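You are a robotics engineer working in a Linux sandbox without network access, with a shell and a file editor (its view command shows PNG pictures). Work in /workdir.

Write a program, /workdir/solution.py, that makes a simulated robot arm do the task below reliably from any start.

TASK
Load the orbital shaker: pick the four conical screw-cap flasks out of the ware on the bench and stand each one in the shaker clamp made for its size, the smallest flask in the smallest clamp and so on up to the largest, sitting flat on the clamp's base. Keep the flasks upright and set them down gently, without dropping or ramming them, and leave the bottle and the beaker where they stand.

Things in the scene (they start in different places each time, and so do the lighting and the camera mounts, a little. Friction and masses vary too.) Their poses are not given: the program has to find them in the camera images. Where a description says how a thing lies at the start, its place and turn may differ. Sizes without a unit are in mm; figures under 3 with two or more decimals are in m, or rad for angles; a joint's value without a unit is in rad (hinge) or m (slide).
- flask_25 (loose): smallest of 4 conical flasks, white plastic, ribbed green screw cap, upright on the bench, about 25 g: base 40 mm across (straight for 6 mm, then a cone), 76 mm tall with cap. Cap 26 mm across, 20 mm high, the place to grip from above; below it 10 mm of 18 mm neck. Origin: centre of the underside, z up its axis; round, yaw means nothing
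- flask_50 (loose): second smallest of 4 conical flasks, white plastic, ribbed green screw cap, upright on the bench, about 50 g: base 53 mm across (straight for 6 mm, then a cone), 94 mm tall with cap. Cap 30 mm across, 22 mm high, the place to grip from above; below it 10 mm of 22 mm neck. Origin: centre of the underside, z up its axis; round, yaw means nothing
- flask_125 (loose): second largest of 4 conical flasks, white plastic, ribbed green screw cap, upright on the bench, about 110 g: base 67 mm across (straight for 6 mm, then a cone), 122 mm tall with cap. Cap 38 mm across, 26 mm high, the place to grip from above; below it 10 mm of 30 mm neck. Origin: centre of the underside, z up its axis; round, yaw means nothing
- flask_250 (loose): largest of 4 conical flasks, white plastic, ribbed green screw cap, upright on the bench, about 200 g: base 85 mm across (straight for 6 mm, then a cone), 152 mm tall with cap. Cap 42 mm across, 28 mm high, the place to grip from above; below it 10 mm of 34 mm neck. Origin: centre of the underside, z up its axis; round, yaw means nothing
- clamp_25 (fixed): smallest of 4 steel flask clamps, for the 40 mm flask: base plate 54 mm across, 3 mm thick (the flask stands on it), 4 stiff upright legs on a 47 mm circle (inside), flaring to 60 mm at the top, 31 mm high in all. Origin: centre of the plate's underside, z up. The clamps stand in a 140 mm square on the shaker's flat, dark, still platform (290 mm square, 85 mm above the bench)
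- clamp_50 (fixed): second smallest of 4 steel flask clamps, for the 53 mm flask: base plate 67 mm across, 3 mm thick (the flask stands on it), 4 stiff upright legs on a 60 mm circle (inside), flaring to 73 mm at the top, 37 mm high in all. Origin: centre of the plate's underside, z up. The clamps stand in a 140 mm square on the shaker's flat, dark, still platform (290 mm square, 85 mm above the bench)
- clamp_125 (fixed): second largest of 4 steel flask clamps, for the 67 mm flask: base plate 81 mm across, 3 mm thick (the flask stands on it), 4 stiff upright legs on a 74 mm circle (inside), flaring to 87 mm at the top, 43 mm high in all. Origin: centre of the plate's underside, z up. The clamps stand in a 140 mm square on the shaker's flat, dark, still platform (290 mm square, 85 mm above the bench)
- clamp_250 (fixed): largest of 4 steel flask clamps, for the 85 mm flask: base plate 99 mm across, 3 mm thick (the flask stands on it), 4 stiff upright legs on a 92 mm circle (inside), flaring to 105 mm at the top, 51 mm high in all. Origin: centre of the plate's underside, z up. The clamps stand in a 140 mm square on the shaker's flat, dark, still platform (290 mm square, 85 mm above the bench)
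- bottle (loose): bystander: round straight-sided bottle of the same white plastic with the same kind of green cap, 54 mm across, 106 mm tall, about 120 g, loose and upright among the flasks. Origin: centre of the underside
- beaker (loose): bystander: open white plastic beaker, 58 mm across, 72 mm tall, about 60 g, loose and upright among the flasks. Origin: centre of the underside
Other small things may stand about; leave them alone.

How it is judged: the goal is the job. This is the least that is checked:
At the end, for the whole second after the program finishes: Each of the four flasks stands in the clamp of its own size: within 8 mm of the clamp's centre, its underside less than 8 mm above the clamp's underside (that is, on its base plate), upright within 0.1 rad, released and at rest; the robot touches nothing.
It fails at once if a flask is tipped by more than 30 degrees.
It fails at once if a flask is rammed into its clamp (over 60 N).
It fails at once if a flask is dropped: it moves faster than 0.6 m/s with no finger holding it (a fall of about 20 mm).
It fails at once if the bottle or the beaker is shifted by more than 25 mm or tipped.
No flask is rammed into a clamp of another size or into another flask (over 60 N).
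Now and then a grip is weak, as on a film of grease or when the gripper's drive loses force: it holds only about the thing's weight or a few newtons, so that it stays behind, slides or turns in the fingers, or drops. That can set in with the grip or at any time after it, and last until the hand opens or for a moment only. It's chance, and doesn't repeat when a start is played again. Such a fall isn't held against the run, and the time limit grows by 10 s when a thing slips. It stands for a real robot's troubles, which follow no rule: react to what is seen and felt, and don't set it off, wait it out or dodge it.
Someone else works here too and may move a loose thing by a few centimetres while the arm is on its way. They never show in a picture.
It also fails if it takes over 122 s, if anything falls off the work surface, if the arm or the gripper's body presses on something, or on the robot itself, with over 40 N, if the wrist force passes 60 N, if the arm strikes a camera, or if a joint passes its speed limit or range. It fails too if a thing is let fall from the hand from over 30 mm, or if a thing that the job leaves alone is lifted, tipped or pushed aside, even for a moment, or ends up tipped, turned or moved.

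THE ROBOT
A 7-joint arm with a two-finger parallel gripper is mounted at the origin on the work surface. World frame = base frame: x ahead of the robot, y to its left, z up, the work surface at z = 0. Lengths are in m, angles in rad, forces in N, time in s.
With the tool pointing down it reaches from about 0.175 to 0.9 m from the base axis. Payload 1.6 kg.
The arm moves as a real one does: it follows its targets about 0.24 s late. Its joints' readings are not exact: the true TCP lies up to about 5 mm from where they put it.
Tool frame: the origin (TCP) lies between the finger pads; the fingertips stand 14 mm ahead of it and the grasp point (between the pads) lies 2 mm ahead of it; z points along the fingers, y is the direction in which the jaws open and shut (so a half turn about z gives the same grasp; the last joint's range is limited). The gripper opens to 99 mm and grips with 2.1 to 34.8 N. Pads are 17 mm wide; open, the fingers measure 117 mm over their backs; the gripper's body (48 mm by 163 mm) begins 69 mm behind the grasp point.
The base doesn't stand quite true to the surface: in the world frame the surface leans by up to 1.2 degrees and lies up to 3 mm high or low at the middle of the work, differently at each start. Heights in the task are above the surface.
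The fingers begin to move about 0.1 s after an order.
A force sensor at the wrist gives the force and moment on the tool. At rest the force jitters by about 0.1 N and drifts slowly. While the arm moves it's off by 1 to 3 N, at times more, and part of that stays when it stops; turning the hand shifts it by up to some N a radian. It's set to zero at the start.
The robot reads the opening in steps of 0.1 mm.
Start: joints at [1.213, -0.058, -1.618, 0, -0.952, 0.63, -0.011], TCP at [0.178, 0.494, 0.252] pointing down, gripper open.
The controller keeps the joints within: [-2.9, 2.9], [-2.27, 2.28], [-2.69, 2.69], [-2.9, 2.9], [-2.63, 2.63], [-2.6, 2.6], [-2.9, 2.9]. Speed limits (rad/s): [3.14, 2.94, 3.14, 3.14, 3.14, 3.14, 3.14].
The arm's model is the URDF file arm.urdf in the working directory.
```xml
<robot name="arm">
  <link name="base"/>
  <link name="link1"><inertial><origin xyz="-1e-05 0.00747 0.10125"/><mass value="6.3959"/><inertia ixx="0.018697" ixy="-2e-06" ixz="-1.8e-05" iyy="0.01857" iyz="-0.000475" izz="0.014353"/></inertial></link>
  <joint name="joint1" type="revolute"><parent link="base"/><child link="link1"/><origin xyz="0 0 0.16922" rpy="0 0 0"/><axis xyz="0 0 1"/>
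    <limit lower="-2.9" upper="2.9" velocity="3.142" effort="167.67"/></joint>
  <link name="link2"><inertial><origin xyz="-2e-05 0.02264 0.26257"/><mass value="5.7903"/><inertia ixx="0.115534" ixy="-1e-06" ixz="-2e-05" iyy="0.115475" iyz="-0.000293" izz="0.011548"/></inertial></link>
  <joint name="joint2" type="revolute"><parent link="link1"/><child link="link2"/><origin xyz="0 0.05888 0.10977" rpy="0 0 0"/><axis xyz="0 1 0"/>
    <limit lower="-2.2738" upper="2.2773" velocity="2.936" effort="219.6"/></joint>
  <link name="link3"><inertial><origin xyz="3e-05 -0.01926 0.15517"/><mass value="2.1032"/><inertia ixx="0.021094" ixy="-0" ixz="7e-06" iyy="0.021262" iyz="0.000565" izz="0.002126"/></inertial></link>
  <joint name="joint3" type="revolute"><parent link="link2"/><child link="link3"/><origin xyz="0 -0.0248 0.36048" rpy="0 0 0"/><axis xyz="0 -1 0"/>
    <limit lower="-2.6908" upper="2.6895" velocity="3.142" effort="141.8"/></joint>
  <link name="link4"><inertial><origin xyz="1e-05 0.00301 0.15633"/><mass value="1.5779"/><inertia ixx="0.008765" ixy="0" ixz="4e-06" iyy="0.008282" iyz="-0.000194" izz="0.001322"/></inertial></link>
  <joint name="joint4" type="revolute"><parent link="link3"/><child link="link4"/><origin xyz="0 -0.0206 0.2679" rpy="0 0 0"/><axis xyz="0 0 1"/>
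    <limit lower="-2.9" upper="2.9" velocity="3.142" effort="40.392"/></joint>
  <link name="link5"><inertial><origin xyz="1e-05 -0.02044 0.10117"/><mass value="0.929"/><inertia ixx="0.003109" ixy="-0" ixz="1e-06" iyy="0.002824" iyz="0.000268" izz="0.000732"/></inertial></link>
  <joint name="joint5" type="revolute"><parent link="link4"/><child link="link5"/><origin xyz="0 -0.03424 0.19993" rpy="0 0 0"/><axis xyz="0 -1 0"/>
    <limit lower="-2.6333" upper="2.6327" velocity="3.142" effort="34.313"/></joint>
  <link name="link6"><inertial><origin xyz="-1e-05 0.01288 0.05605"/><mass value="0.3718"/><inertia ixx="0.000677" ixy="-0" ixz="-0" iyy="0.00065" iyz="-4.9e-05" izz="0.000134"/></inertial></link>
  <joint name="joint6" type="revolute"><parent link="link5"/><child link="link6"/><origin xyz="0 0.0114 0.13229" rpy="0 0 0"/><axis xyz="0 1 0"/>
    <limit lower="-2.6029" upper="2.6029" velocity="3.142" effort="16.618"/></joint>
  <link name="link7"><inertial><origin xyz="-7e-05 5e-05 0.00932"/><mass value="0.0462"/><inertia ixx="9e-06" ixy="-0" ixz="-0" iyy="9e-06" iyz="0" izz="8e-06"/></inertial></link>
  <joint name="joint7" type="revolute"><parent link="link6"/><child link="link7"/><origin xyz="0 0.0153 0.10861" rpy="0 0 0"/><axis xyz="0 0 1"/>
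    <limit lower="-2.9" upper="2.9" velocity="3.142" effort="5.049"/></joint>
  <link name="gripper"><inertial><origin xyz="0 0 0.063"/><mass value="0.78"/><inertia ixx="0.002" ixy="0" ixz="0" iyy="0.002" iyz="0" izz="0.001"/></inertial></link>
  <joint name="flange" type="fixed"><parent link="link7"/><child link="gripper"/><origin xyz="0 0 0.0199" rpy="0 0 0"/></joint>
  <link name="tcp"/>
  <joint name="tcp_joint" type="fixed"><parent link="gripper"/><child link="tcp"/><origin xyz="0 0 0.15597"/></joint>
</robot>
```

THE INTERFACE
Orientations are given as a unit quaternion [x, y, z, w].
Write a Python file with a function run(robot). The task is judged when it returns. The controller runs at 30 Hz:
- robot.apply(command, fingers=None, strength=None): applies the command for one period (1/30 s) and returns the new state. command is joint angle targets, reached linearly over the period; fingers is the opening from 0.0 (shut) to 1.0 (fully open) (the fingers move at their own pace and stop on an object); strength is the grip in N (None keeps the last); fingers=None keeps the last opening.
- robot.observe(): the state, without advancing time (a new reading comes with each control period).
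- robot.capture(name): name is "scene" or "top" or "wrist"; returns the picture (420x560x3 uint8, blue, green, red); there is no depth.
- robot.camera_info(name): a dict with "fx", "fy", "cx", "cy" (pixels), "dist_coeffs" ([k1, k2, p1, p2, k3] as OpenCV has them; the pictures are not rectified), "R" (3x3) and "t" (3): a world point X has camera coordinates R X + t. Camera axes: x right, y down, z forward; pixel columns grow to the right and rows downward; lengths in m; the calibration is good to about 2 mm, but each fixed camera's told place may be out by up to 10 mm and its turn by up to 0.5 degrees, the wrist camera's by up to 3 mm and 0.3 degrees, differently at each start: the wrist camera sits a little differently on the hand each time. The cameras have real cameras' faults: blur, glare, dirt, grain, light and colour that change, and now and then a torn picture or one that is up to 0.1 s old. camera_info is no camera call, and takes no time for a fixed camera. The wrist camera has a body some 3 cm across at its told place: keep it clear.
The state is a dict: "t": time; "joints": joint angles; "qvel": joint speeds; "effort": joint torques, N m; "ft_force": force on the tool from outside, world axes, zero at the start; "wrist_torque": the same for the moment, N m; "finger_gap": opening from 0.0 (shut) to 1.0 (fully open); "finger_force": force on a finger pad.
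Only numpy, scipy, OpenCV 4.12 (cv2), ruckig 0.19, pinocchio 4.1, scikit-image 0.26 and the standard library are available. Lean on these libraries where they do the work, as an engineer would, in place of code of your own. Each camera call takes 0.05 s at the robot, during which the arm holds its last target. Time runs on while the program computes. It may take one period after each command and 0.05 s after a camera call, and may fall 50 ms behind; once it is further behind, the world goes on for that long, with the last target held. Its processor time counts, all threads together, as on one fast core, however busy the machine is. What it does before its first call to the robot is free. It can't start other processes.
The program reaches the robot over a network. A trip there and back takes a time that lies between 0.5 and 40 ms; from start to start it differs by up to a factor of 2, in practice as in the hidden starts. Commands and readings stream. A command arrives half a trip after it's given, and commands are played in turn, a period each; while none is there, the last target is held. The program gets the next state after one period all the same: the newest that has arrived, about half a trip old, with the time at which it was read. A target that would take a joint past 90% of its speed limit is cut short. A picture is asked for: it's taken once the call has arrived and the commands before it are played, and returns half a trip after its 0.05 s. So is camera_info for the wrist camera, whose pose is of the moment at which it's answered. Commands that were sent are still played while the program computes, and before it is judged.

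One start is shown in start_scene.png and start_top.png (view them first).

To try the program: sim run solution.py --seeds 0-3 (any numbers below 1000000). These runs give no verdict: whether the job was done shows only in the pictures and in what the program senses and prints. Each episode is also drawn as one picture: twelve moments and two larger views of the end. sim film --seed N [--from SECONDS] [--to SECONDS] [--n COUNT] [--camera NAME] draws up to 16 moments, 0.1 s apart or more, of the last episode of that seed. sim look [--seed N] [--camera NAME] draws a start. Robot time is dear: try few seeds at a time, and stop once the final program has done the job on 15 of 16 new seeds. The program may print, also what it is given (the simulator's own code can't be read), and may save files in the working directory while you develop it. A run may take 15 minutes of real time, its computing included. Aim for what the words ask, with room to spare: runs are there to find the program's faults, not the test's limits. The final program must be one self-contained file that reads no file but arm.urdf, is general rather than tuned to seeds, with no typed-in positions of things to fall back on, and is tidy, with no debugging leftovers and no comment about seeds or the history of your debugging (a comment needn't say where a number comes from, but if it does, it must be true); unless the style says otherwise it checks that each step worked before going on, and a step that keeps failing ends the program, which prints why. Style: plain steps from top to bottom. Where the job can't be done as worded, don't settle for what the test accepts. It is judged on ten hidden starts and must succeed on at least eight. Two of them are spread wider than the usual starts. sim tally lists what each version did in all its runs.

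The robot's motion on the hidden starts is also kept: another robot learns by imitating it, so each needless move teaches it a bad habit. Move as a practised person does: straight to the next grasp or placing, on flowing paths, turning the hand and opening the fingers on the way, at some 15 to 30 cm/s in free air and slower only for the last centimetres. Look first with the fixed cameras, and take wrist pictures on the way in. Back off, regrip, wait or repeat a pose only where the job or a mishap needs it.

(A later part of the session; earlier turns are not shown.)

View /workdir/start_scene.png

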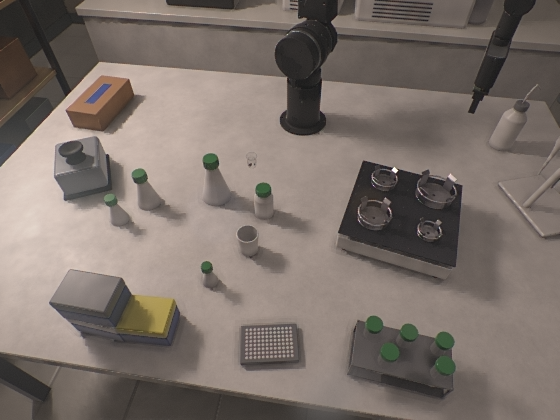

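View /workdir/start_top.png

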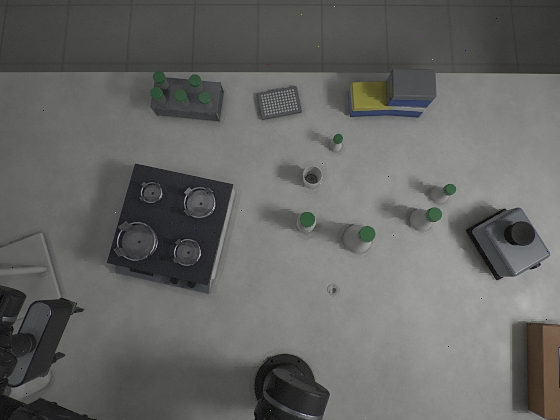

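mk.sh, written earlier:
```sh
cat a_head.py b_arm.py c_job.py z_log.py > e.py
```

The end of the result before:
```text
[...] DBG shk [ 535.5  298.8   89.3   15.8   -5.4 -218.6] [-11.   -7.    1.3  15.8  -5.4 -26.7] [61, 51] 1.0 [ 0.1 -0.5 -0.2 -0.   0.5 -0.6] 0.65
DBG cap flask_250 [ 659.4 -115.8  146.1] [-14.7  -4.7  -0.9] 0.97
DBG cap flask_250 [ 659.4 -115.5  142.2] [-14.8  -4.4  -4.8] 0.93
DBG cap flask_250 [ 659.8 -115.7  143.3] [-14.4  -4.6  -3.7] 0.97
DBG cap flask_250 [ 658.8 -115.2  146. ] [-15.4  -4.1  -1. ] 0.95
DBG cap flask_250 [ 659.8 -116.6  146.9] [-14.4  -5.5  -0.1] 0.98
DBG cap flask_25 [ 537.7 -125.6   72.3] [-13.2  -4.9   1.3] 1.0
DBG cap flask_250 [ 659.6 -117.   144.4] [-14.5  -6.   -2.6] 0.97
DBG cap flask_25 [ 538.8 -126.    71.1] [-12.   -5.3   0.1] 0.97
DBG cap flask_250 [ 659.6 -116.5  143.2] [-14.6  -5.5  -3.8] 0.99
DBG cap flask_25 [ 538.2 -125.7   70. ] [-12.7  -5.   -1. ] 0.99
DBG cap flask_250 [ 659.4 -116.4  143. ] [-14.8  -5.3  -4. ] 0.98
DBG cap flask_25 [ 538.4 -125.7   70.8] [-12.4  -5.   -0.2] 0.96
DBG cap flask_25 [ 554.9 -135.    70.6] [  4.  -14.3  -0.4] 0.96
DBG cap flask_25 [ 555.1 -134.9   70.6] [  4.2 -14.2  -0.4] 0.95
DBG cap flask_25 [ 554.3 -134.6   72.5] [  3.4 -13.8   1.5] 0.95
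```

```bash
cd /workdir; python - <<'E'
s=open('a_head.py').read()
a=s.index('    # Colour finds the outline');b=s.index("    view.dbg=points+")
s=s[:a]+'''    # Colour finds the outline, but is smeared; the step in the other two planes is sharp.
    b, g, r = balanced(view.image)
    plain = (r + b) / 2
    colour = cv2.GaussianBlur(g - plain, (0, 0), 1.0)
    for sharp, span, leash in ((False, 14, 2.0), (True, 7, 5.0), (True, 3, 5.0)):
        points, normals = cap_outline(view, ware, cap, 48)
        across = points[:, None] + np.arange(-span, span + 0.1, 0.5)[:, None] * normals[:, None]
        if sharp:
            behind = sample(colour, across - 3 * normals[:, None])
            steps = np.gradient(sample(plain, across), axis=1) * np.clip(3 * behind / max(np.median(behind[:, 0]), 1), 0, 1)
        else:
            steps = -np.gradient(sample(colour, across - normals[:, None]), axis=1)
        where, rise = peak(steps)
        outward = where / 2 - span
        # The top's rim is cleaner than the ribbed side, and an edge against a dark finger is none to go by.
        top_rim = view.project(cap + circle(cap_radius(ware), 60))
        on_top = np.sum(points * normals, axis=1) - np.max(top_rim @ normals.T, axis=0) < 0.5
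        weights = np.where(on_top, 1.0, 0.4) * np.clip(1.5 * rise / max(np.percentile(rise, 75), 0.1), 0, 1) ** 2
        nudged = [cap_outline(view, ware, cap + 0.001 * axis, 48)[0] for axis in np.eye(3)]
        J = np.sum((nudged - points) * normals, axis=2).T
        raised = 1000 * (cap[2] - guess[2])
        mm = least_squares(lambda mm: np.append(weights * (J @ mm - outward), (mm[2] + raised) / leash),
                           np.zeros(3), loss="soft_l1", f_scale=0.5).x
        cap = cap + 0.001 * mm
    agreement = np.average(np.abs(J @ mm - outward) < 1.3, weights=weights + 1e-6)
'''+s[b:]
s=s.replace("return ware.cap_radius - 0.0003","return ware.cap_radius - 0.00045")
s=s.replace("def measure_shaker(view, guess, spread, agreement):","def measure_shaker(view, guess, spread, empty, agreement):")
s=s.replace('''from the platform's edges and the clamps' screws, given a guess and how far out each
    of its six figures may be; None''','''from the platform's edges and the screws at the empty clamp spots, given a guess and
    how far out each of its figures may be. None''').replace("it shows or a smaller","it shows,\n    or if a smaller")
s=s.replace("np.round(CLAMP_SPOTS[:, :2] / SHAKER_STEP))","np.round(np.reshape(empty, (-1, 3))[:, :2] / SHAKER_STEP))").replace("zip(spots, CLAMP_SPOTS)","zip(spots, empty)").replace("np.clip(screws, 0, 0.25)","np.clip(screws, 0, 0.12)")
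open('a_head.py','w').write(s)
s=open('replay.py').read()
s=s.replace(".012,.012,.03]),.5);first=False",".012,.012,.03]),CLAMP_SPOTS,.5);first=False;order=linear_sum_assignment(-clamp_sizes(v,sh))[1]").replace(".003,.02]),.5)",".003,.02]),CLAMP_SPOTS[order[FLASKS.index(f)+1:]],.5)").replace("(0,-.012)","(0,-.008,-.016,.008)")
open('replay.py','w').write(s)
E
python replay.py L24797_9391 L24797_9390; sed -i 's/,.03\]),.5)/,.03]),CLAMP_SPOTS,.5)/' t3.py;  python t3.py | grep -E 'DBG (cap)'
```

```text
DBG shaker 0.4443395 0.29178
DBG shk [ 566.1  138.1   90.5   20.8    5.5 -252. ] [ -9.8  -5.7   2.5  20.8   5.5 -25.1] [66, 59] 0.92 [ 0.3 -0.2 -0.1  0.1 -0.4 -0.2  0.  -0.3] 0.79
  pre flask_250 [  0.9   0.4 -11.1] cap z 0.1499
DBG shk [ 566.5  138.5   90.1   19.9    5.7 -249.8] [ 0.4  0.4 -0.4 -0.9  0.2  2.2] [28, 51] 0.96 [ 0.1  0.4 -0.  -0.2] 0.58
    inhand flask_250 [array([  1.4,  -1.8, -15.1]), array([  1.2,  -1.8, -15.3]), array([  1.2,  -1.8, -15.4]), array([  1.5,  -1.8, -15. ])]
DBG shk [ 566.4  138.2   89.9   20.1    6.  -249.4] [ 0.3  0.1 -0.6 -0.8  0.5  2.6] [29, 60] 1.0 [-0.   0.4  0.  -0.3] 0.68
    inhand flask_250 [array([  1.4,  -1.9, -15. ]), array([  1.4,  -1.9, -15.1]), array([  1.4,  -1.9, -15.1]), array([  1.5,  -1.9, -15. ])]
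  pre flask_125 [ 1.1  0.2 -7.4] cap z 0.1176
DBG shk [ 566.   137.9   89.9   21.6    5.3 -252.3] [-0.1 -0.2 -0.6  0.8 -0.2 -0.3] [48, 39] 0.99 [ 0.2 -0.2  0.1 -0.7] 0.64
    inhand flask_125 [array([  1.5,  -1.9, -10.7]), array([  1.5,  -1.9, -10.7]), array([  1.5,  -1.9, -10.8]), array([  1.6,  -1.8, -10.6])]
DBG shk [ 566.   137.7   89.9   21.5    4.9 -252.9] [-0.1 -0.4 -0.6  0.7 -0.6 -1. ] [38, 37] 1.0 [ 0.1 -0.1  0.1 -0.9] 0.62
    inhand flask_125 [array([  1.8,  -1.8, -10.4]), array([  1.8,  -1.8, -10.4]), array([  1.7,  -1.8, -10.4]), array([  2. ,  -1.7, -10.1])]
  pre flask_50 [ 0.2 -0.2 -6.6] cap z 0.0943
DBG shk [ 565.6  138.5   89.5   19.8    3.  -253.7] [-0.5  0.4 -1.  -1.  -2.5 -1.8] [46, 57] 0.98 [-0.6 -0.9] 0.46
    inhand flask_50 [array([ 1.2, -1.3, -9.6]), array([ 1.2, -1.3, -9.6]), array([  1. ,  -1.3, -10. ]), array([ 1.5, -1.4, -9.2])]
DBG shk [ 565.5  138.3   90.7   22.6    4.5 -252.9] [-0.7  0.2  0.2  1.8 -1.  -0.9] [33, 55] 0.98 [-0.5 -0.7] 0.41
    inhand flask_50 [array([ 1.5, -1.2, -8.8]), array([ 1.5, -1.2, -8.8]), array([ 1.4, -1.2, -8.9]), array([ 1.7, -1. , -8.5])]
  pre flask_25 [ 2.4  0.5 -3.2] cap z 0.0727
DBG shk [ 566.5  138.9   90.7   20.4    5.9 -251.7] [ 0.3  0.8  0.2 -0.4  0.4  0.2] [38, 20] 0.95 [] 0.39
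    inhand flask_25 [array([ 4.3, -1.3, -4.7]), array([ 4.4, -1.4, -4.6]), array([ 4.2, -1.4, -4.8]), array([ 4.9, -1.2, -3.8])]
DBG shk [ 566.3  138.4   90.2   20.8    5.7 -252.4] [ 0.1  0.3 -0.3 -0.   0.2 -0.5] [35, 21] 1.0 [] 0.41
    inhand flask_25 [array([ 4.9, -1.1, -3.8]), array([ 5. , -1.1, -3.7]), array([ 5. , -1.1, -3.7]), array([ 5.4, -1. , -3.1])]
DBG shk [ 566.4  138.6   90.5   20.2    3.9 -250.7] [ 0.2  0.5 -0.  -0.6 -1.6  1.3] [36, 56] 0.98 [] 0.4
    inhand flask_25 [array([ 4.5, -1.5, -4.6]), array([ 4.1, -1.6, -5.1]), array([ 4.2, -1.6, -5. ]), array([ 4.9, -1.4, -4. ])]
DBG shaker 0.5347595 0.28650975
DBG shk [430.5 284.1  87.3   3.   17.8 211.5] [  6.6 -15.4  -0.7   3.   17.8 -15.4] [57, 73] 0.95 [ 0.2 -0.1 -0.3  0.2 -0.2  0.1 -0.1 -0.1] 0.63
  pre flask_250 [  0.3   0.  -10.7] cap z 0.1522
DBG shk [429.9 286.9  87.5   3.   20.5 216.3] [-0.6  2.9  0.2 -0.1  2.7  4.8] [44, 67] 0.94 [-0.2 -0.  -0.8 -0.1] 0.5
    inhand flask_250 [array([  1.3,   1.1, -13.9]), array([  1.1,   1.1, -14.1]), array([  0.8,   1. , -14.6]), array([  1.4,   1.2, -13.8])]
DBG shk [429.8 286.7  85.1   3.1  17.9 214.4] [-0.7  2.6 -2.2  0.1  0.1  2.9] [48, 58] 0.99 [-0.2 -0.1] 0.48
    inhand flask_250 [array([  1. ,   1.1, -14.4]), array([  1.2,   1. , -14.1]), array([  1.2,   1.1, -14. ]), array([  1.2,   1.2, -14.2])]
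  pre flask_125 [ 0.7  0.3 -7.4] cap z 0.1178
DBG shk [429.3 286.1  86.9   2.8  18.7 216.3] [-1.3  2.  -0.4 -0.2  0.8  4.8] [49, 68] 0.99 [-0.1 -0.3 -0.1 -0.2] 0.59
    inhand flask_125 [array([  1.4,   0.8, -10.5]), array([  1.2,   0.7, -10.7]), array([  1.2,   0.7, -10.8]), array([  1.5,   0.8, -10.4])]
DBG shk [429.7 285.3  87.3   2.7  18.7 213.8] [-0.9  1.2 -0.  -0.3  0.8  2.3] [42, 63] 0.93 [-0.1 -0.2 -0.2 -0.4] 0.63
    inhand flask_125 [array([  1.4,   0.7, -10.5]), array([  1.4,   0.7, -10.4]), array([  1.6,   0.8, -10.1]), array([ 2.2,  0.9, -9.4])]
  pre flask_50 [ 0.2  0.  -5.4] cap z 0.0968
DBG cap flask_250 [ 415.5 -195.4  153.1] [  5.2 -13.9   6.1] 1.0
DBG cap flask_250 [ 415.6 -195.4  149.9] [  5.3 -13.9   2.9] 0.97
DBG cap flask_250 [ 415.6 -195.4  146.1] [  5.4 -13.9  -0.9] 0.97
DBG cap flask_250 [ 415.4 -195.3  153. ] [  5.1 -13.9   6. ] 0.95
DBG cap flask_25 [ 582. -240.   77.] [  7.6 -17.2   6. ] 0.97
DBG cap flask_25 [ 581.6 -239.8   73.7] [  7.2 -17.    2.7] 0.98
DBG cap flask_25 [ 582.2 -240.2   73.8] [  7.8 -17.4   2.8] 0.96
DBG cap flask_25 [ 582.  -240.2   73. ] [  7.6 -17.4   2. ] 0.96
DBG cap flask_25 [ 582.2 -240.4   73.2] [  7.8 -17.6   2.2] 0.96
DBG cap flask_25 [ 582.4 -240.5   73.1] [  7.9 -17.7   2.1] 0.96
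DBG cap flask_25 [ 582.1 -240.4   75.9] [  7.6 -17.6   4.9] 0.97
DBG cap flask_250 [ 659.7 -115.9  147.3] [-14.4  -4.8   0.3] 0.94
DBG cap flask_250 [ 660.1 -115.8  144.4] [-14.1  -4.7  -2.6] 0.97
DBG cap flask_250 [ 660.2 -115.9  144.8] [-13.9  -4.8  -2.2] 0.93
DBG cap flask_250 [ 659.1 -115.3  146.8] [-15.1  -4.2  -0.2] 0.95
DBG cap flask_250 [ 659.6 -116.7  148.1] [-14.5  -5.6   1.1] 0.97
DBG cap flask_25 [ 537.8 -125.7   73.5] [-13.   -5.    2.5] 1.0
DBG cap flask_250 [ 659.6 -117.1  145.1] [-14.6  -6.   -1.9] 0.97
DBG cap flask_25 [ 539.  -126.1   72.1] [-11.9  -5.4   1.1] 0.98
DBG cap flask_250 [ 659.2 -116.9  145.1] [-14.9  -5.8  -1.9] 0.99
DBG cap flask_25 [ 538.4 -125.8   71.2] [-12.5  -5.1   0.2] 0.99
DBG cap flask_250 [ 659.1 -116.7  144.4] [-15.   -5.6  -2.6] 0.95
DBG cap flask_25 [ 538.7 -125.9   72.1] [-12.2  -5.2   1.1] 0.97
DBG cap flask_25 [ 555.  -135.1   71.5] [  4.1 -14.4   0.5] 0.97
DBG cap flask_25 [ 555.6 -135.1   72.4] [  4.7 -14.4   1.4] 0.95
DBG cap flask_25 [ 554.9 -134.8   74.2] [  4.  -14.1   3.2] 0.92
```

```bash
cd /workdir; python - <<'E'
s=open('c_job.py').read()
a=s.index('class Mishap')
s=s[:a]+'''class Mishap(Exception):
    """Something went wrong that a new grasp can mend."""


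def survey(arm, bench):
    """Measures the shaker, and which clamp is which, on the way across it to the first flask."""
    middle = bench.shaker[:3]
    lookout = np.append(middle[:2] * (1 - 0.04 / np.linalg.norm(middle[:2])), middle[2] + 0.22)
    onward = np.append((bench.tops[FLASKS[0]] - arm.tcp)[:2], 0)
    onward /= np.linalg.norm(onward)
    for point, speed in ((lookout - 0.03 * onward, FAST), (lookout + 0.11 * onward, 0.18)):
        arm.add(point, speed, bench.attitude(point))
    arm.opening = opening_for(FLASKS[0])
    arm.move(until=lambda: (arm.tcp - lookout) @ onward > -0.01)
    for _ in range(TRIES):
        view = arm.picture()
        shaker = measure_shaker(view, bench.shaker, SURVEY_SPREAD, CLAMP_SPOTS, 0.75)
        if shaker is not None:
            table = clamp_sizes(view, shaker)
            orders = sorted((table[range(4), order].sum(), order) for order in itertools.permutations(range(4)))
            print('DBG sizes',table[range(4), orders[-1][1]].round(2),orders[-1][0] - orders[-2][0])
            if orders[-1][0] - orders[-2][0] > 0.1:
                break
        arm.halt()
        lookout[2] += 0.02
        arm.add(lookout, NEARING)
        arm.move(within=0.003)
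    else:
        raise StepFailed("the wrist camera cannot make out the shaker's clamps")
    # The top camera is out by about as much at the ware as at the shaker.
    correction = shaker[:2] - bench.shaker[:2]
    bench.shaker, bench.spots = shaker, dict(zip(FLASKS, CLAMP_SPOTS[list(orders[-1][1])]))
    for ware, top in bench.tops.items():
        top[:2] += correction
        top[2] = bench.level(top) + ware.height


def see_cap(arm, bench, flask, reach):
    """Looks for flask's cap within reach of where it was, with a second picture if the first is no good."""
    for _ in range(2):
        cap = measure_cap(arm.picture(), flask, bench.tops[flask], reach, bench.other_caps(flask))
        if cap is not None:
            bench.tops[flask] = cap
            return True
    return False


def come_down(arm, bench, target, headroom, look, heights, tolerance, watch=lambda: False):
    """Brings the TCP down towards target, where something stands that is cleared headroom above it. At each of
    heights over that, look() gives a better target or None. Returns the target once the last look bears it
    out within tolerance, with the hand still on its way; None if no look does."""
    def sink_to(height):
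        arm.move(until=lambda: watch() or (arm.tcp[2] - target[2] < headroom + height
                                           and np.linalg.norm((arm.tcp - target)[:2]) < 0.04))

    slow_from = target + bench.up * (headroom + LAST_LOOK + 0.008)
    if arm.goal[2] > slow_from[2]:
        arm.add(slow_from, NEARING)
    arm.add(target + bench.up * (headroom - 0.012), CLOSE)
    for height in heights[:-1]:
        sink_to(height)
        if (better := look()) is not None:
            arm.shift(better - target)
            target = better
    sink_to(heights[-1])
    for _ in range(TRIES):
        if (better := look()) is not None:
            change, target = (better - target)[:2], better
            if np.linalg.norm(change) < tolerance and np.linalg.norm((arm.tcp - target)[:2]) < 0.012:
                arm.shift(np.append(change, 0))
                return target
        print('DBG halt',arm.state['t'])
        arm.halt_here()
        arm.add(target + bench.up * (headroom + (HOVER if better is None else LAST_LOOK - 0.008)), NEARING)
        arm.move(until=watch, within=0.003)
    return None


def reach_for(arm, bench, flask):
    """Brings the open fingers round the flask's cap."""
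    def grasp_point():
        return bench.tops[flask] - bench.up * flask.cap_height / 2

    def look():
        return grasp_point() if see_cap(arm, bench, flask, 0.075) else None

    def off_centre():
        return np.linalg.norm((arm.goal[:3] - grasp_point())[:2])

    headroom = flask.cap_height / 2 + FINGERTIP
    target = grasp_point()
    if off_centre() > 0.005 or arm.goal[2] > target[2] + headroom:
        if off_centre() > 0.015 or arm.goal[2] < target[2] + headroom + 0.005:
            start = np.append(arm.goal[:2], max(arm.goal[2], target[2] + headroom + 0.03))
            add_crossing(arm, bench, flask, start, target + bench.up * (headroom + HOVER), grasp_attitude(bench, flask))
            arm.move(until=lambda: np.linalg.norm((arm.tcp - target)[:2]) < 0.2 and arm.tcp[2] > start[2] - 0.03 or not arm.legs)
        arm.opening = opening_for(flask)
        target = come_down(arm, bench, target, headroom, look, (EARLY_LOOK, LAST_LOOK), 0.007)
        if target is None:
            raise Mishap("it is not where it was")

    felt = arm.force_watch()
    arm.add(target, CLOSE, grasp_attitude(bench, flask, arm.goal[5]))
    arm.move(until=lambda: felt()[2] > 5 or arm.tcp[2] - target[2] < 0.005)
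    if felt()[2] > 5:
        arm.halt_here()
        raise Mishap("a finger met something")
    if look() is None or off_centre() > 0.006:
        raise Mishap("it is not between the fingers")


def grip(arm, flask):
    arm.opening, arm.strength = 0.0, flask.grip
    firm = arm.wait(lambda: arm.state["finger_force"] > 0.7 * flask.grip, 0.7)
    print('DBG grip',arm.gap,arm.state["finger_force"],arm.state['t'])
    if abs(arm.gap - 2 * flask.cap_radius) > 0.0025:
        raise Mishap(f"the fingers closed to {arm.gap * 1000:.1f} mm, which is not its cap")
    if not firm:
        raise Mishap("the grip is weak")


def lower_to_touch(arm, bench, target, watch=lambda: False):
    """Lowers the held flask, slowly near target, until it meets something. Returns the force that it met."""
    felt = arm.force_watch()
    if arm.goal[2] > target[2] + 0.006:
        arm.add(target + bench.up * 0.006, CLOSE)
    arm.add(target - bench.up * 0.007, TOUCH)
    arm.move(until=lambda: watch() or felt()[2] > 2.5)
    arm.halt_here()
    print('DBG touch',((arm.tcp-target)*1e3).round(1),felt().round(1),arm.state['t'])
    return felt()


def carry_to_clamp(arm, bench, flask):
    """Carries the gripped flask to its clamp and lowers it until it stands on the plate."""
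    origin = arm.goal[:3]
    in_hand = carried(arm.hand().inverse(), bench.tops[flask])
    attitude = bench.attitude(bench.seat(flask))

    def watch():
        if arm.gap < 2 * flask.cap_radius - 0.004:
            raise Mishap("it slipped out of the fingers")
        bench.tops[flask] = carried(arm.hand(), in_hand)
        if arm.state["finger_force"] < 0.4 * flask.grip:
            arm.strength = FULL_GRIP
            if np.linalg.norm((arm.commanded[:3] - origin)[:2]) < 0.01 < np.linalg.norm((seat_point() - origin)[:2]):
                put_back(arm, bench, flask, origin)
                raise Mishap("the grip gave way")
        return False

    def seat_point():
        return bench.seat(flask) - frame_of(np.r_[0, 0, 0, attitude]).rotation @ Arm.DOWNWARD @ in_hand

    def look():
        nonlocal in_hand
        view = arm.picture()
        hand = view.camera * arm.mount.inverse()
        if (cap := measure_cap(view, flask, carried(hand, in_hand), 0.03, [])) is not None:
            in_hand = carried(hand.inverse(), cap)
            print('DBG inhand',(in_hand*1e3).round(1))
        empty = [bench.spots[later] for later in FLASKS[FLASKS.index(flask) + 1:]]
        if (shaker := measure_shaker(view, bench.shaker, FIRST_SPREAD if first else LATER_SPREAD, empty, 0.6)) is not None:
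            bench.shaker = shaker
        return seat_point()

    first = flask == FLASKS[0]
    hanging = flask.height - flask.cap_height / 2
    arm.add(origin + UP * 0.012, 0.09)
    lifted = origin + UP * max(bench.level(origin) + CARRY_HEIGHT + hanging - origin[2], 0.085)
    add_crossing(arm, bench, flask, lifted, seat_point() + bench.up * (flask.clamp_height + HOVER), attitude, hanging)
    heights = (EARLY_LOOK, LAST_LOOK) if first else (LAST_LOOK + 0.006,)
    target = come_down(arm, bench, seat_point(), flask.clamp_height, look, heights, 0.004, watch)
    if target is None:
        raise StepFailed(f"the wrist camera gives no steady view of the clamp for {flask.name}")

    for _ in range(TRIES):
        push = lower_to_touch(arm, bench, target, watch)
        if arm.tcp[2] - target[2] > 0.006:
            target = look()   # it may only hang lower in the fingers than it did
        if arm.tcp[2] - target[2] < 0.006:
            watch()
            return
        # It has caught on a leg: ease off, and give way to the side that it is pushed to.
        target[:2] += 0.002 * push[:2] / max(np.linalg.norm(push[:2]), 1.0)
        arm.add(np.append(target[:2], arm.tcp[2] + 0.008), CLOSE)
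        arm.move(until=watch)
    raise StepFailed(f"{flask.name} does not go down into its clamp")


def put_back(arm, bench, flask, origin):
    """Takes a flask that is barely held straight back down to where it was gripped."""
    arm.halt(np.r_[origin[:2], (arm.tcp[2] + arm.commanded[2]) / 2, arm.commanded[3:]])
    if arm.goal[2] > origin[2] + 0.04:
        arm.add(origin + UP * 0.04, NEARING)
    arm.add(origin, CLOSE)
    felt = arm.force_watch()
    arm.move(until=lambda: felt()[2] > 6, within=0.002)
    arm.halt_here()
    bench.tops[flask] = origin + bench.up * flask.cap_height / 2


def let_go(arm, flask):
    arm.opening, arm.strength = opening_for(flask), flask.grip
    if not arm.wait(lambda: arm.gap > 2 * flask.cap_radius + 0.012, 3.0):
        raise StepFailed("the fingers do not open")


def find_again(arm, bench, flask):
    """Finds where the flask has come to stand, on the bench or on the shaker, looking from higher up if need be."""
    last = bench.tops[flask]
    for rise in (0.0, 0.07, 0.07):
        if rise:
            arm.add(arm.goal[:3] + UP * rise, NEARING)
        arm.move(within=0.004)
        view = arm.picture()
        found = []
        for floor in (0.0, PLATE_TOP):
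            guess = np.append(last[:2], bench.level(last) + floor + flask.height)
            cap = measure_cap(view, flask, guess, 0.14, bench.other_caps(flask))
            if cap is not None and -0.012 < cap[2] - guess[2] < (0.04 if floor else 0.012):
                found.append(cap)
        if found:
            bench.tops[flask] = min(found, key=lambda cap: np.linalg.norm((cap - last)[:2]))
            return
    raise StepFailed(f"{flask.name} is not to be seen standing upright near where it was")


def load(arm, bench, flask):
    """Stands one flask in its clamp, with a new grasp after each mishap."""
    for _ in range(TRIES):
        try:
            reach_for(arm, bench, flask)
            grip(arm, flask)
            carry_to_clamp(arm, bench, flask)
            let_go(arm, flask)
            if not see_cap(arm, bench, flask, 0.03) or not bench.seated(flask):
                raise Mishap("it is not seen standing in its clamp")
        except Mishap as mishap:
            print(f"{flask.name}: {mishap}")
            print('DBG t',arm.state['t'])
            arm.halt()
            let_go(arm, flask)
            find_again(arm, bench, flask)
        print('DBG seat',((bench.tops[flask]-bench.seat(flask))*1e3).round(1),arm.state['t'])
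        if bench.seated(flask):
            return
    raise StepFailed(f"{flask.name} is not in its clamp after {TRIES} tries")


def run(robot):
    arm = Arm(robot)
    try:
        top, scene = fixed_view(robot, "top"), fixed_view(robot, "scene")
        tops = find_caps(top, scene)
        tops[BEAKER] = find_beaker(top, list(tops.values()))
        bench = Bench(tops, find_shaker(top))
        survey(arm, bench)
        for flask in FLASKS:
            load(arm, bench, flask)
        arm.add(arm.goal[:3] + UP * 0.07, 0.2)
        arm.move(within=0.005)
        print("All four flasks stand in their clamps.")
    except StepFailed as failure:
        print(f"Stopped: {failure}")
'''
s=s.replace('''TRIES = 4
''','''CARRY_HEIGHT = 0.15                                      # of a flask's underside over the bench
TRIES = 4
# How far out the shaker's pose may be: before the survey, at the first flask and at the others.
SURVEY_SPREAD = np.array([0.01, 0.01, 0.01, 0.012, 0.012, 0.03])
FIRST_SPREAD = np.array([0.008, 0.008, 0.002, 0.003, 0.003, 0.02])
LATER_SPREAD = np.array([0.002, 0.002, 0.001, 0.002, 0.002, 0.005])
''')
s=s.replace("< 0.008 and off[2] < 0.006","< 0.007 and abs(off[2]) < 0.008")
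s=s.replace('''    def attitude(self''','''    def other_caps(self, flask):
        return [top for ware, top in self.others(flask).items() if ware != BEAKER]

    def attitude(self''')
s=s.replace('''def grasp_attitude(bench, flask):
    """The least turn of the hand that keeps the open fingers well away from the flask's neighbours."""
''','''def grasp_attitude(bench, flask, yaw=None):
    """The attitude nearest yaw, or else the unturned hand, that keeps the open fingers well away from the
    flask's neighbours."""
''').replace('''
    def cost(turn):''','''    preferred = 0.0 if yaw is None else yaw - bench.attitude(cap)[2]

    def cost(turn):''').replace('''        return max(0.035 - min(room, default=1.0), 0) + 0.006 * abs(turn)

    return bench.attitude(cap, min(np.radians(np.arange(-90, 91, 5)), key=cost))''','''        wanted = 0.035 if yaw is None else 0.012
        return max(wanted - min(room, default=1.0), 0) + 0.006 * abs(turn - preferred)

    return bench.attitude(cap, min(preferred + np.radians(np.arange(-90, 91, 5)), key=cost))''')
open('c_job.py','w').write(s)
s=open('a_head.py').read()
s=s.replace("for top in others.values())","for top in others)").replace("FULL_OPENING = 0.099\n","FULL_OPENING = 0.099\nFULL_GRIP = 34.0\n")
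open('a_head.py','w').write(s)
E
cat > t1.py <<'E'
import pickle,glob,time,sys
exec(open('a_head.py').read())
ims=[]
def data():
  for f in sys.argv[1:]:
    d=pickle.load(open(f,'rb'))
    if isinstance(d,dict): yield [View(np.median(d[n],0).astype(np.uint8),d[n+'_i']) for n in('top','scene')]
    else:
        info={e[1]:e[2] for e in d if e[0]=='info'}
        yield [View(np.median([e[2] for e in d if e[0]=='cap' and e[1]==n][:3],0).astype(np.uint8),info[n]) for n in('top','scene')]
for T,S in data():
    w=find_caps(T,S);b=find_beaker(T,list(w.values()));c=find_shaker(T)
    im=cv2.resize(T.image,None,fx=1.5,fy=1.5)
    for k,p in list(w.items())+[(BEAKER,b)]+[(FLASKS[3],q) for q in carried(frame_of(c),CLAMP_SPOTS)]:
        cv2.polylines(im,[np.int32(T.project(p+circle(k.radius,30))*1.5+.25)],True,(0,0,255));cv2.putText(im,k.name[-3:],np.int32(T.project(p)*1.5)+10,0,.4,(255,0,0))
    ims.append(im[150:480,110:750])
while len(ims)%3: ims.append(ims[0]*0)
cv2.imwrite('/tmp/a.png',np.vstack([np.hstack(ims[i:i+3]) for i in range(0,len(ims),3)]))
E
python t1.py d/g*; sh mk.sh; sim run e.py --seeds 2-5 > o.txt; grep -vE 'DBG (cap|shk)' o.txt
```

View /tmp/a.png

```text
DBG ware -7.04 -2.87 [-0.007 -0.011  0.017  0.022 -0.016]
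DBG beaker 0.15 0.12223571
DBG shaker 0.44070125 0.28993165
DBG ware -4.04 -0.06 [ 0.011  0.022 -0.     0.037  0.045]
DBG beaker 0.12871361 0.111450635
DBG shaker 0.53569436 0.28630567
DBG ware -6.91 -3.2 [-0.02   0.012 -0.007 -0.028  0.021]
DBG beaker 0.15 0.11329244
DBG shaker 0.59527695 0.3729937
DBG ware -5.4 -2.48 [-0.043 -0.011 -0.048 -0.113 -0.084]
DBG beaker 0.15 0.105507284
DBG shaker 0.69055766 0.3581413
DBG ware -5.7 -4.14 [-0.015 -0.019 -0.004  0.026 -0.024]
DBG beaker 0.13903812 0.11697828
DBG shaker 0.61563087 0.3657322
DBG ware -5.29 -0.44 [-0.013 -0.025 -0.043 -0.006 -0.006]
DBG beaker 0.15 0.10733328
DBG shaker 0.7156472 0.40996087
DBG ware -7.86 -3.75 [-0.004 -0.006  0.014  0.013 -0.003]
DBG beaker 0.12372582 0.11468669
DBG shaker 0.71690655 0.35382652
DBG ware -7.07 -3.47 [-0.011 -0.009  0.002  0.026 -0.003]
DBG beaker 0.15 0.1209484
DBG shaker 0.6979869 0.35869312
seed 2: ran (44.42 s, 0.55 s of it while the program computed)
  peaks (forces smoothed over 0.04 s; joint_speed as a share of its limit): {'wrist_N': 7.03, 'joint_speed': 0.21}; upsets: ['flask_25 was moved 19 mm at 5.2 s']
  printed:
    DBG ware -5.28 -0.52 [-0.016 -0.026 -0.027  0.006 -0.003]
    DBG beaker 0.15 0.10531779
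    DBG shaker 0.70598197 0.40814543
    DBG sizes [0.53 0.34 0.53 0.49] 0.6720560751855373
    DBG grip 0.0415646186440678 25.980249849089887 6.2167
    DBG inhand [  0.4  -1.6 -13.5]
    DBG inhand [  0.2  -1.8 -13.8]
    DBG touch [0.1 0.1 4.5] [-0.9  0.6  4.1] 10.9
    DBG seat [-0.6  1.3  3.7] 11.1583
    DBG grip 0.03750953389830508 21.99636387515966 15.975
    DBG inhand [  1.   -1.2 -11.3]
    DBG touch [0.1 0.  2.2] [-0.6 -0.6  2.9] 21.85
    DBG seat [-1.1  1.3  1.1] 22.1083
    DBG grip 0.029544188861985475 17.985858219199145 27.525
    DBG inhand [ 1.  -0.9 -9.4]
    DBG touch [0.1 0.1 0.9] [-0.9  0.7  2.7] 33.0083
    DBG seat [-1.   0.6 -1.2] 33.2667
    DBG grip 0.025489104116222763 16.016880116629864 36.8833
    DBG inhand [ 2.6 -1.3 -6.4]
    DBG touch [ 0.2  0.1 -0.4] [-1.   0.2  4.2] 41.975
    DBG seat [-1.6  1.2 -3.2] 42.2417
    All four flasks stand in their clamps.
    log L25033_13536 t 43.1083
seed 3: ran (44.47 s, 0.54 s of it while the program computed)
  peaks (forces smoothed over 0.04 s; joint_speed as a share of its limit): {'wrist_N': 8.91, 'joint_speed': 0.21}; upsets: ['flask_25 was moved 25 mm at 6.1 s']
  printed:
    DBG ware -6.86 -3.15 [-0.02   0.011 -0.008 -0.033  0.022]
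    DBG beaker 0.15 0.11484374
    DBG shaker 0.59801114 0.37616765
    DBG sizes [ 0.37 -0.02  0.24  0.4 ] 0.007625792175531387
    DBG sizes [0.57 0.39 0.55 0.46] 0.7915515601634979
    DBG grip 0.04141979418886199 25.98985159391418 7.825
    DBG inhand [ -0.1  -1.4 -15.5]
    DBG inhand [ -0.7  -1.7 -16.1]
    DBG touch [0.  0.2 1. ] [-0.2  0.1  3.5] 13.4167
    DBG seat [-0.7  0.6 -0. ] 13.675
    DBG grip 0.03721988498789346 21.9982473179698 17.55
    DBG inhand [  0.3  -0.7 -12.7]
    DBG touch [ 0.1  0.1 -0.4] [-0.3  1.5  3.5] 22.3417
    DBG seat [0.8 0.6 0.1] 22.6083
    DBG grip 0.029399364406779663 17.98682407817978 27.175
    DBG inhand [  0.4  -1.6 -12.3]
    DBG touch [0.4 0.2 1.8] [-0.9  0.5  4.9] 31.7333
    DBG seat [0.4 0.8 1.2] 32.0
    DBG grip 0.025489104116222763 16.017077995966247 36.5333
    DBG inhand [ 1.2 -0.2 -5. ]
    DBG touch [ 0.2  0.1 -1.7] [ 0.1 -0.2  3.8] 41.925
    DBG seat [ 2.3  0.3 -0.1] 42.25
    All four flasks stand in their clamps.
    log L25034_13538 t 43.1167
seed 4: ran (39.62 s, 0.57 s of it while the program computed)
  peaks (forces smoothed over 0.04 s; joint_speed as a share of its limit): {'wrist_N': 7.89, 'joint_speed': 0.18}
  printed:
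    DBG ware -5.59 -2.72 [-0.039 -0.008 -0.046 -0.098 -0.081]
    DBG beaker 0.15 0.10749903
    DBG shaker 0.6896813 0.36012876
    DBG sizes [0.19 0.51 0.58 0.49] 0.5118571717757732
    DBG grip 0.04127496973365618 26.016418920334274 6.1167
    DBG inhand [  1.4  -1.2 -15.5]
    DBG inhand [  1.9  -0.6 -14.9]
    DBG touch [0.1 0.1 2.4] [-1.3  0.8  2.7] 10.925
    DBG seat [-0.8  1.3  0.8] 11.1917
    DBG grip 0.037364709443099275 21.99674233328551 14.725
    DBG inhand [  1.5  -0.6 -11.4]
    DBG touch [ 0.2  0.1 -0.2] [-0.1  0.4  3.2] 18.4667
    DBG seat [0.7 1.1 0.8] 18.725
    DBG grip 0.029399364406779663 18.003864690370712 22.4667
    DBG inhand [ 1.9 -1.2 -8.5]
    DBG touch [ 0.2  0.2 -0.3] [-1.1  1.1  4.8] 26.9833
    DBG seat [0.8 1.1 0.2] 27.2417
    DBG grip 0.025344279661016954 15.988956275699024 31.6667
    DBG inhand [ 0.5 -1.4 -9.5]
    DBG touch [0.3 0.3 1.7] [-0.4 -0.3  5.9] 37.125
    DBG seat [-2.3  1.1 -2.2] 37.3917
    All four flasks stand in their clamps.
    log L25033_13540 t 38.2583
seed 5: ran (45.89 s, 0.52 s of it while the program computed)
  peaks (forces smoothed over 0.04 s; joint_speed as a share of its limit): {'wrist_N': 8.15, 'joint_speed': 0.2}
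  printed:
    DBG ware -5.67 -3.81 [-0.013 -0.019 -0.003  0.025 -0.024]
    DBG beaker 0.1393078 0.115540616
    DBG shaker 0.6183773 0.3651539
    DBG sizes [0.51 0.6  0.5  0.14] 0.4299924988299608
    DBG grip 0.04141979418886199 26.007732622674666 6.4833
    DBG inhand [  0.8  -1.9 -16. ]
    DBG inhand [  0.6  -1.6 -17.1]
    DBG touch [0.3 0.2 1.2] [-1.   0.8  6.3] 11.6917
    flask_250: it is not seen standing in its clamp
    DBG t 12.0083
    DBG seat [-1.4  1.4 -1.9] 12.1
    DBG grip 0.03721988498789346 21.981397680829105 16.7083
    DBG inhand [  1.1  -1.8 -14.3]
    DBG touch [0.1 0.1 0.6] [-0.4  0.6  4.7] 22.1833
    DBG seat [-0.9  1.2 -0.3] 22.4417
    DBG grip 0.029399364406779663 17.975143244984793 26.9167
    DBG inhand [  0.6  -2.1 -10. ]
    DBG touch [0.1 0.1 1.2] [-1.2 -0.4  4.3] 32.6333
    DBG seat [-0.7  1.   0.3] 32.8917
    DBG grip 0.025489104116222763 15.984825441610155 37.1
    flask_25: the grip gave way
    DBG t 37.8
    DBG seat [ -27.2 -463.7  -94.8] 38.0583
    DBG grip 0.025489104116222763 16.025414060713956 38.425
    DBG inhand [ 1.9 -1.1 -6.1]
    DBG touch [ 0.3  0.  -1.7] [-0.4 -1.1  5.8] 43.45
    DBG seat [ 0.  -0.9 -3. ] 43.7167
    All four flasks stand in their clamps.
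    log L25033_13542 t 44.5833
seed 2 drawn, picture: /workdir/pics/film_16_2.png
seed 3 drawn, picture: /workdir/pics/film_16_3.png
seed 4 drawn, picture: /workdir/pics/film_16_4.png
seed 5 drawn, picture: /workdir/pics/film_16_5.png
4 run
```

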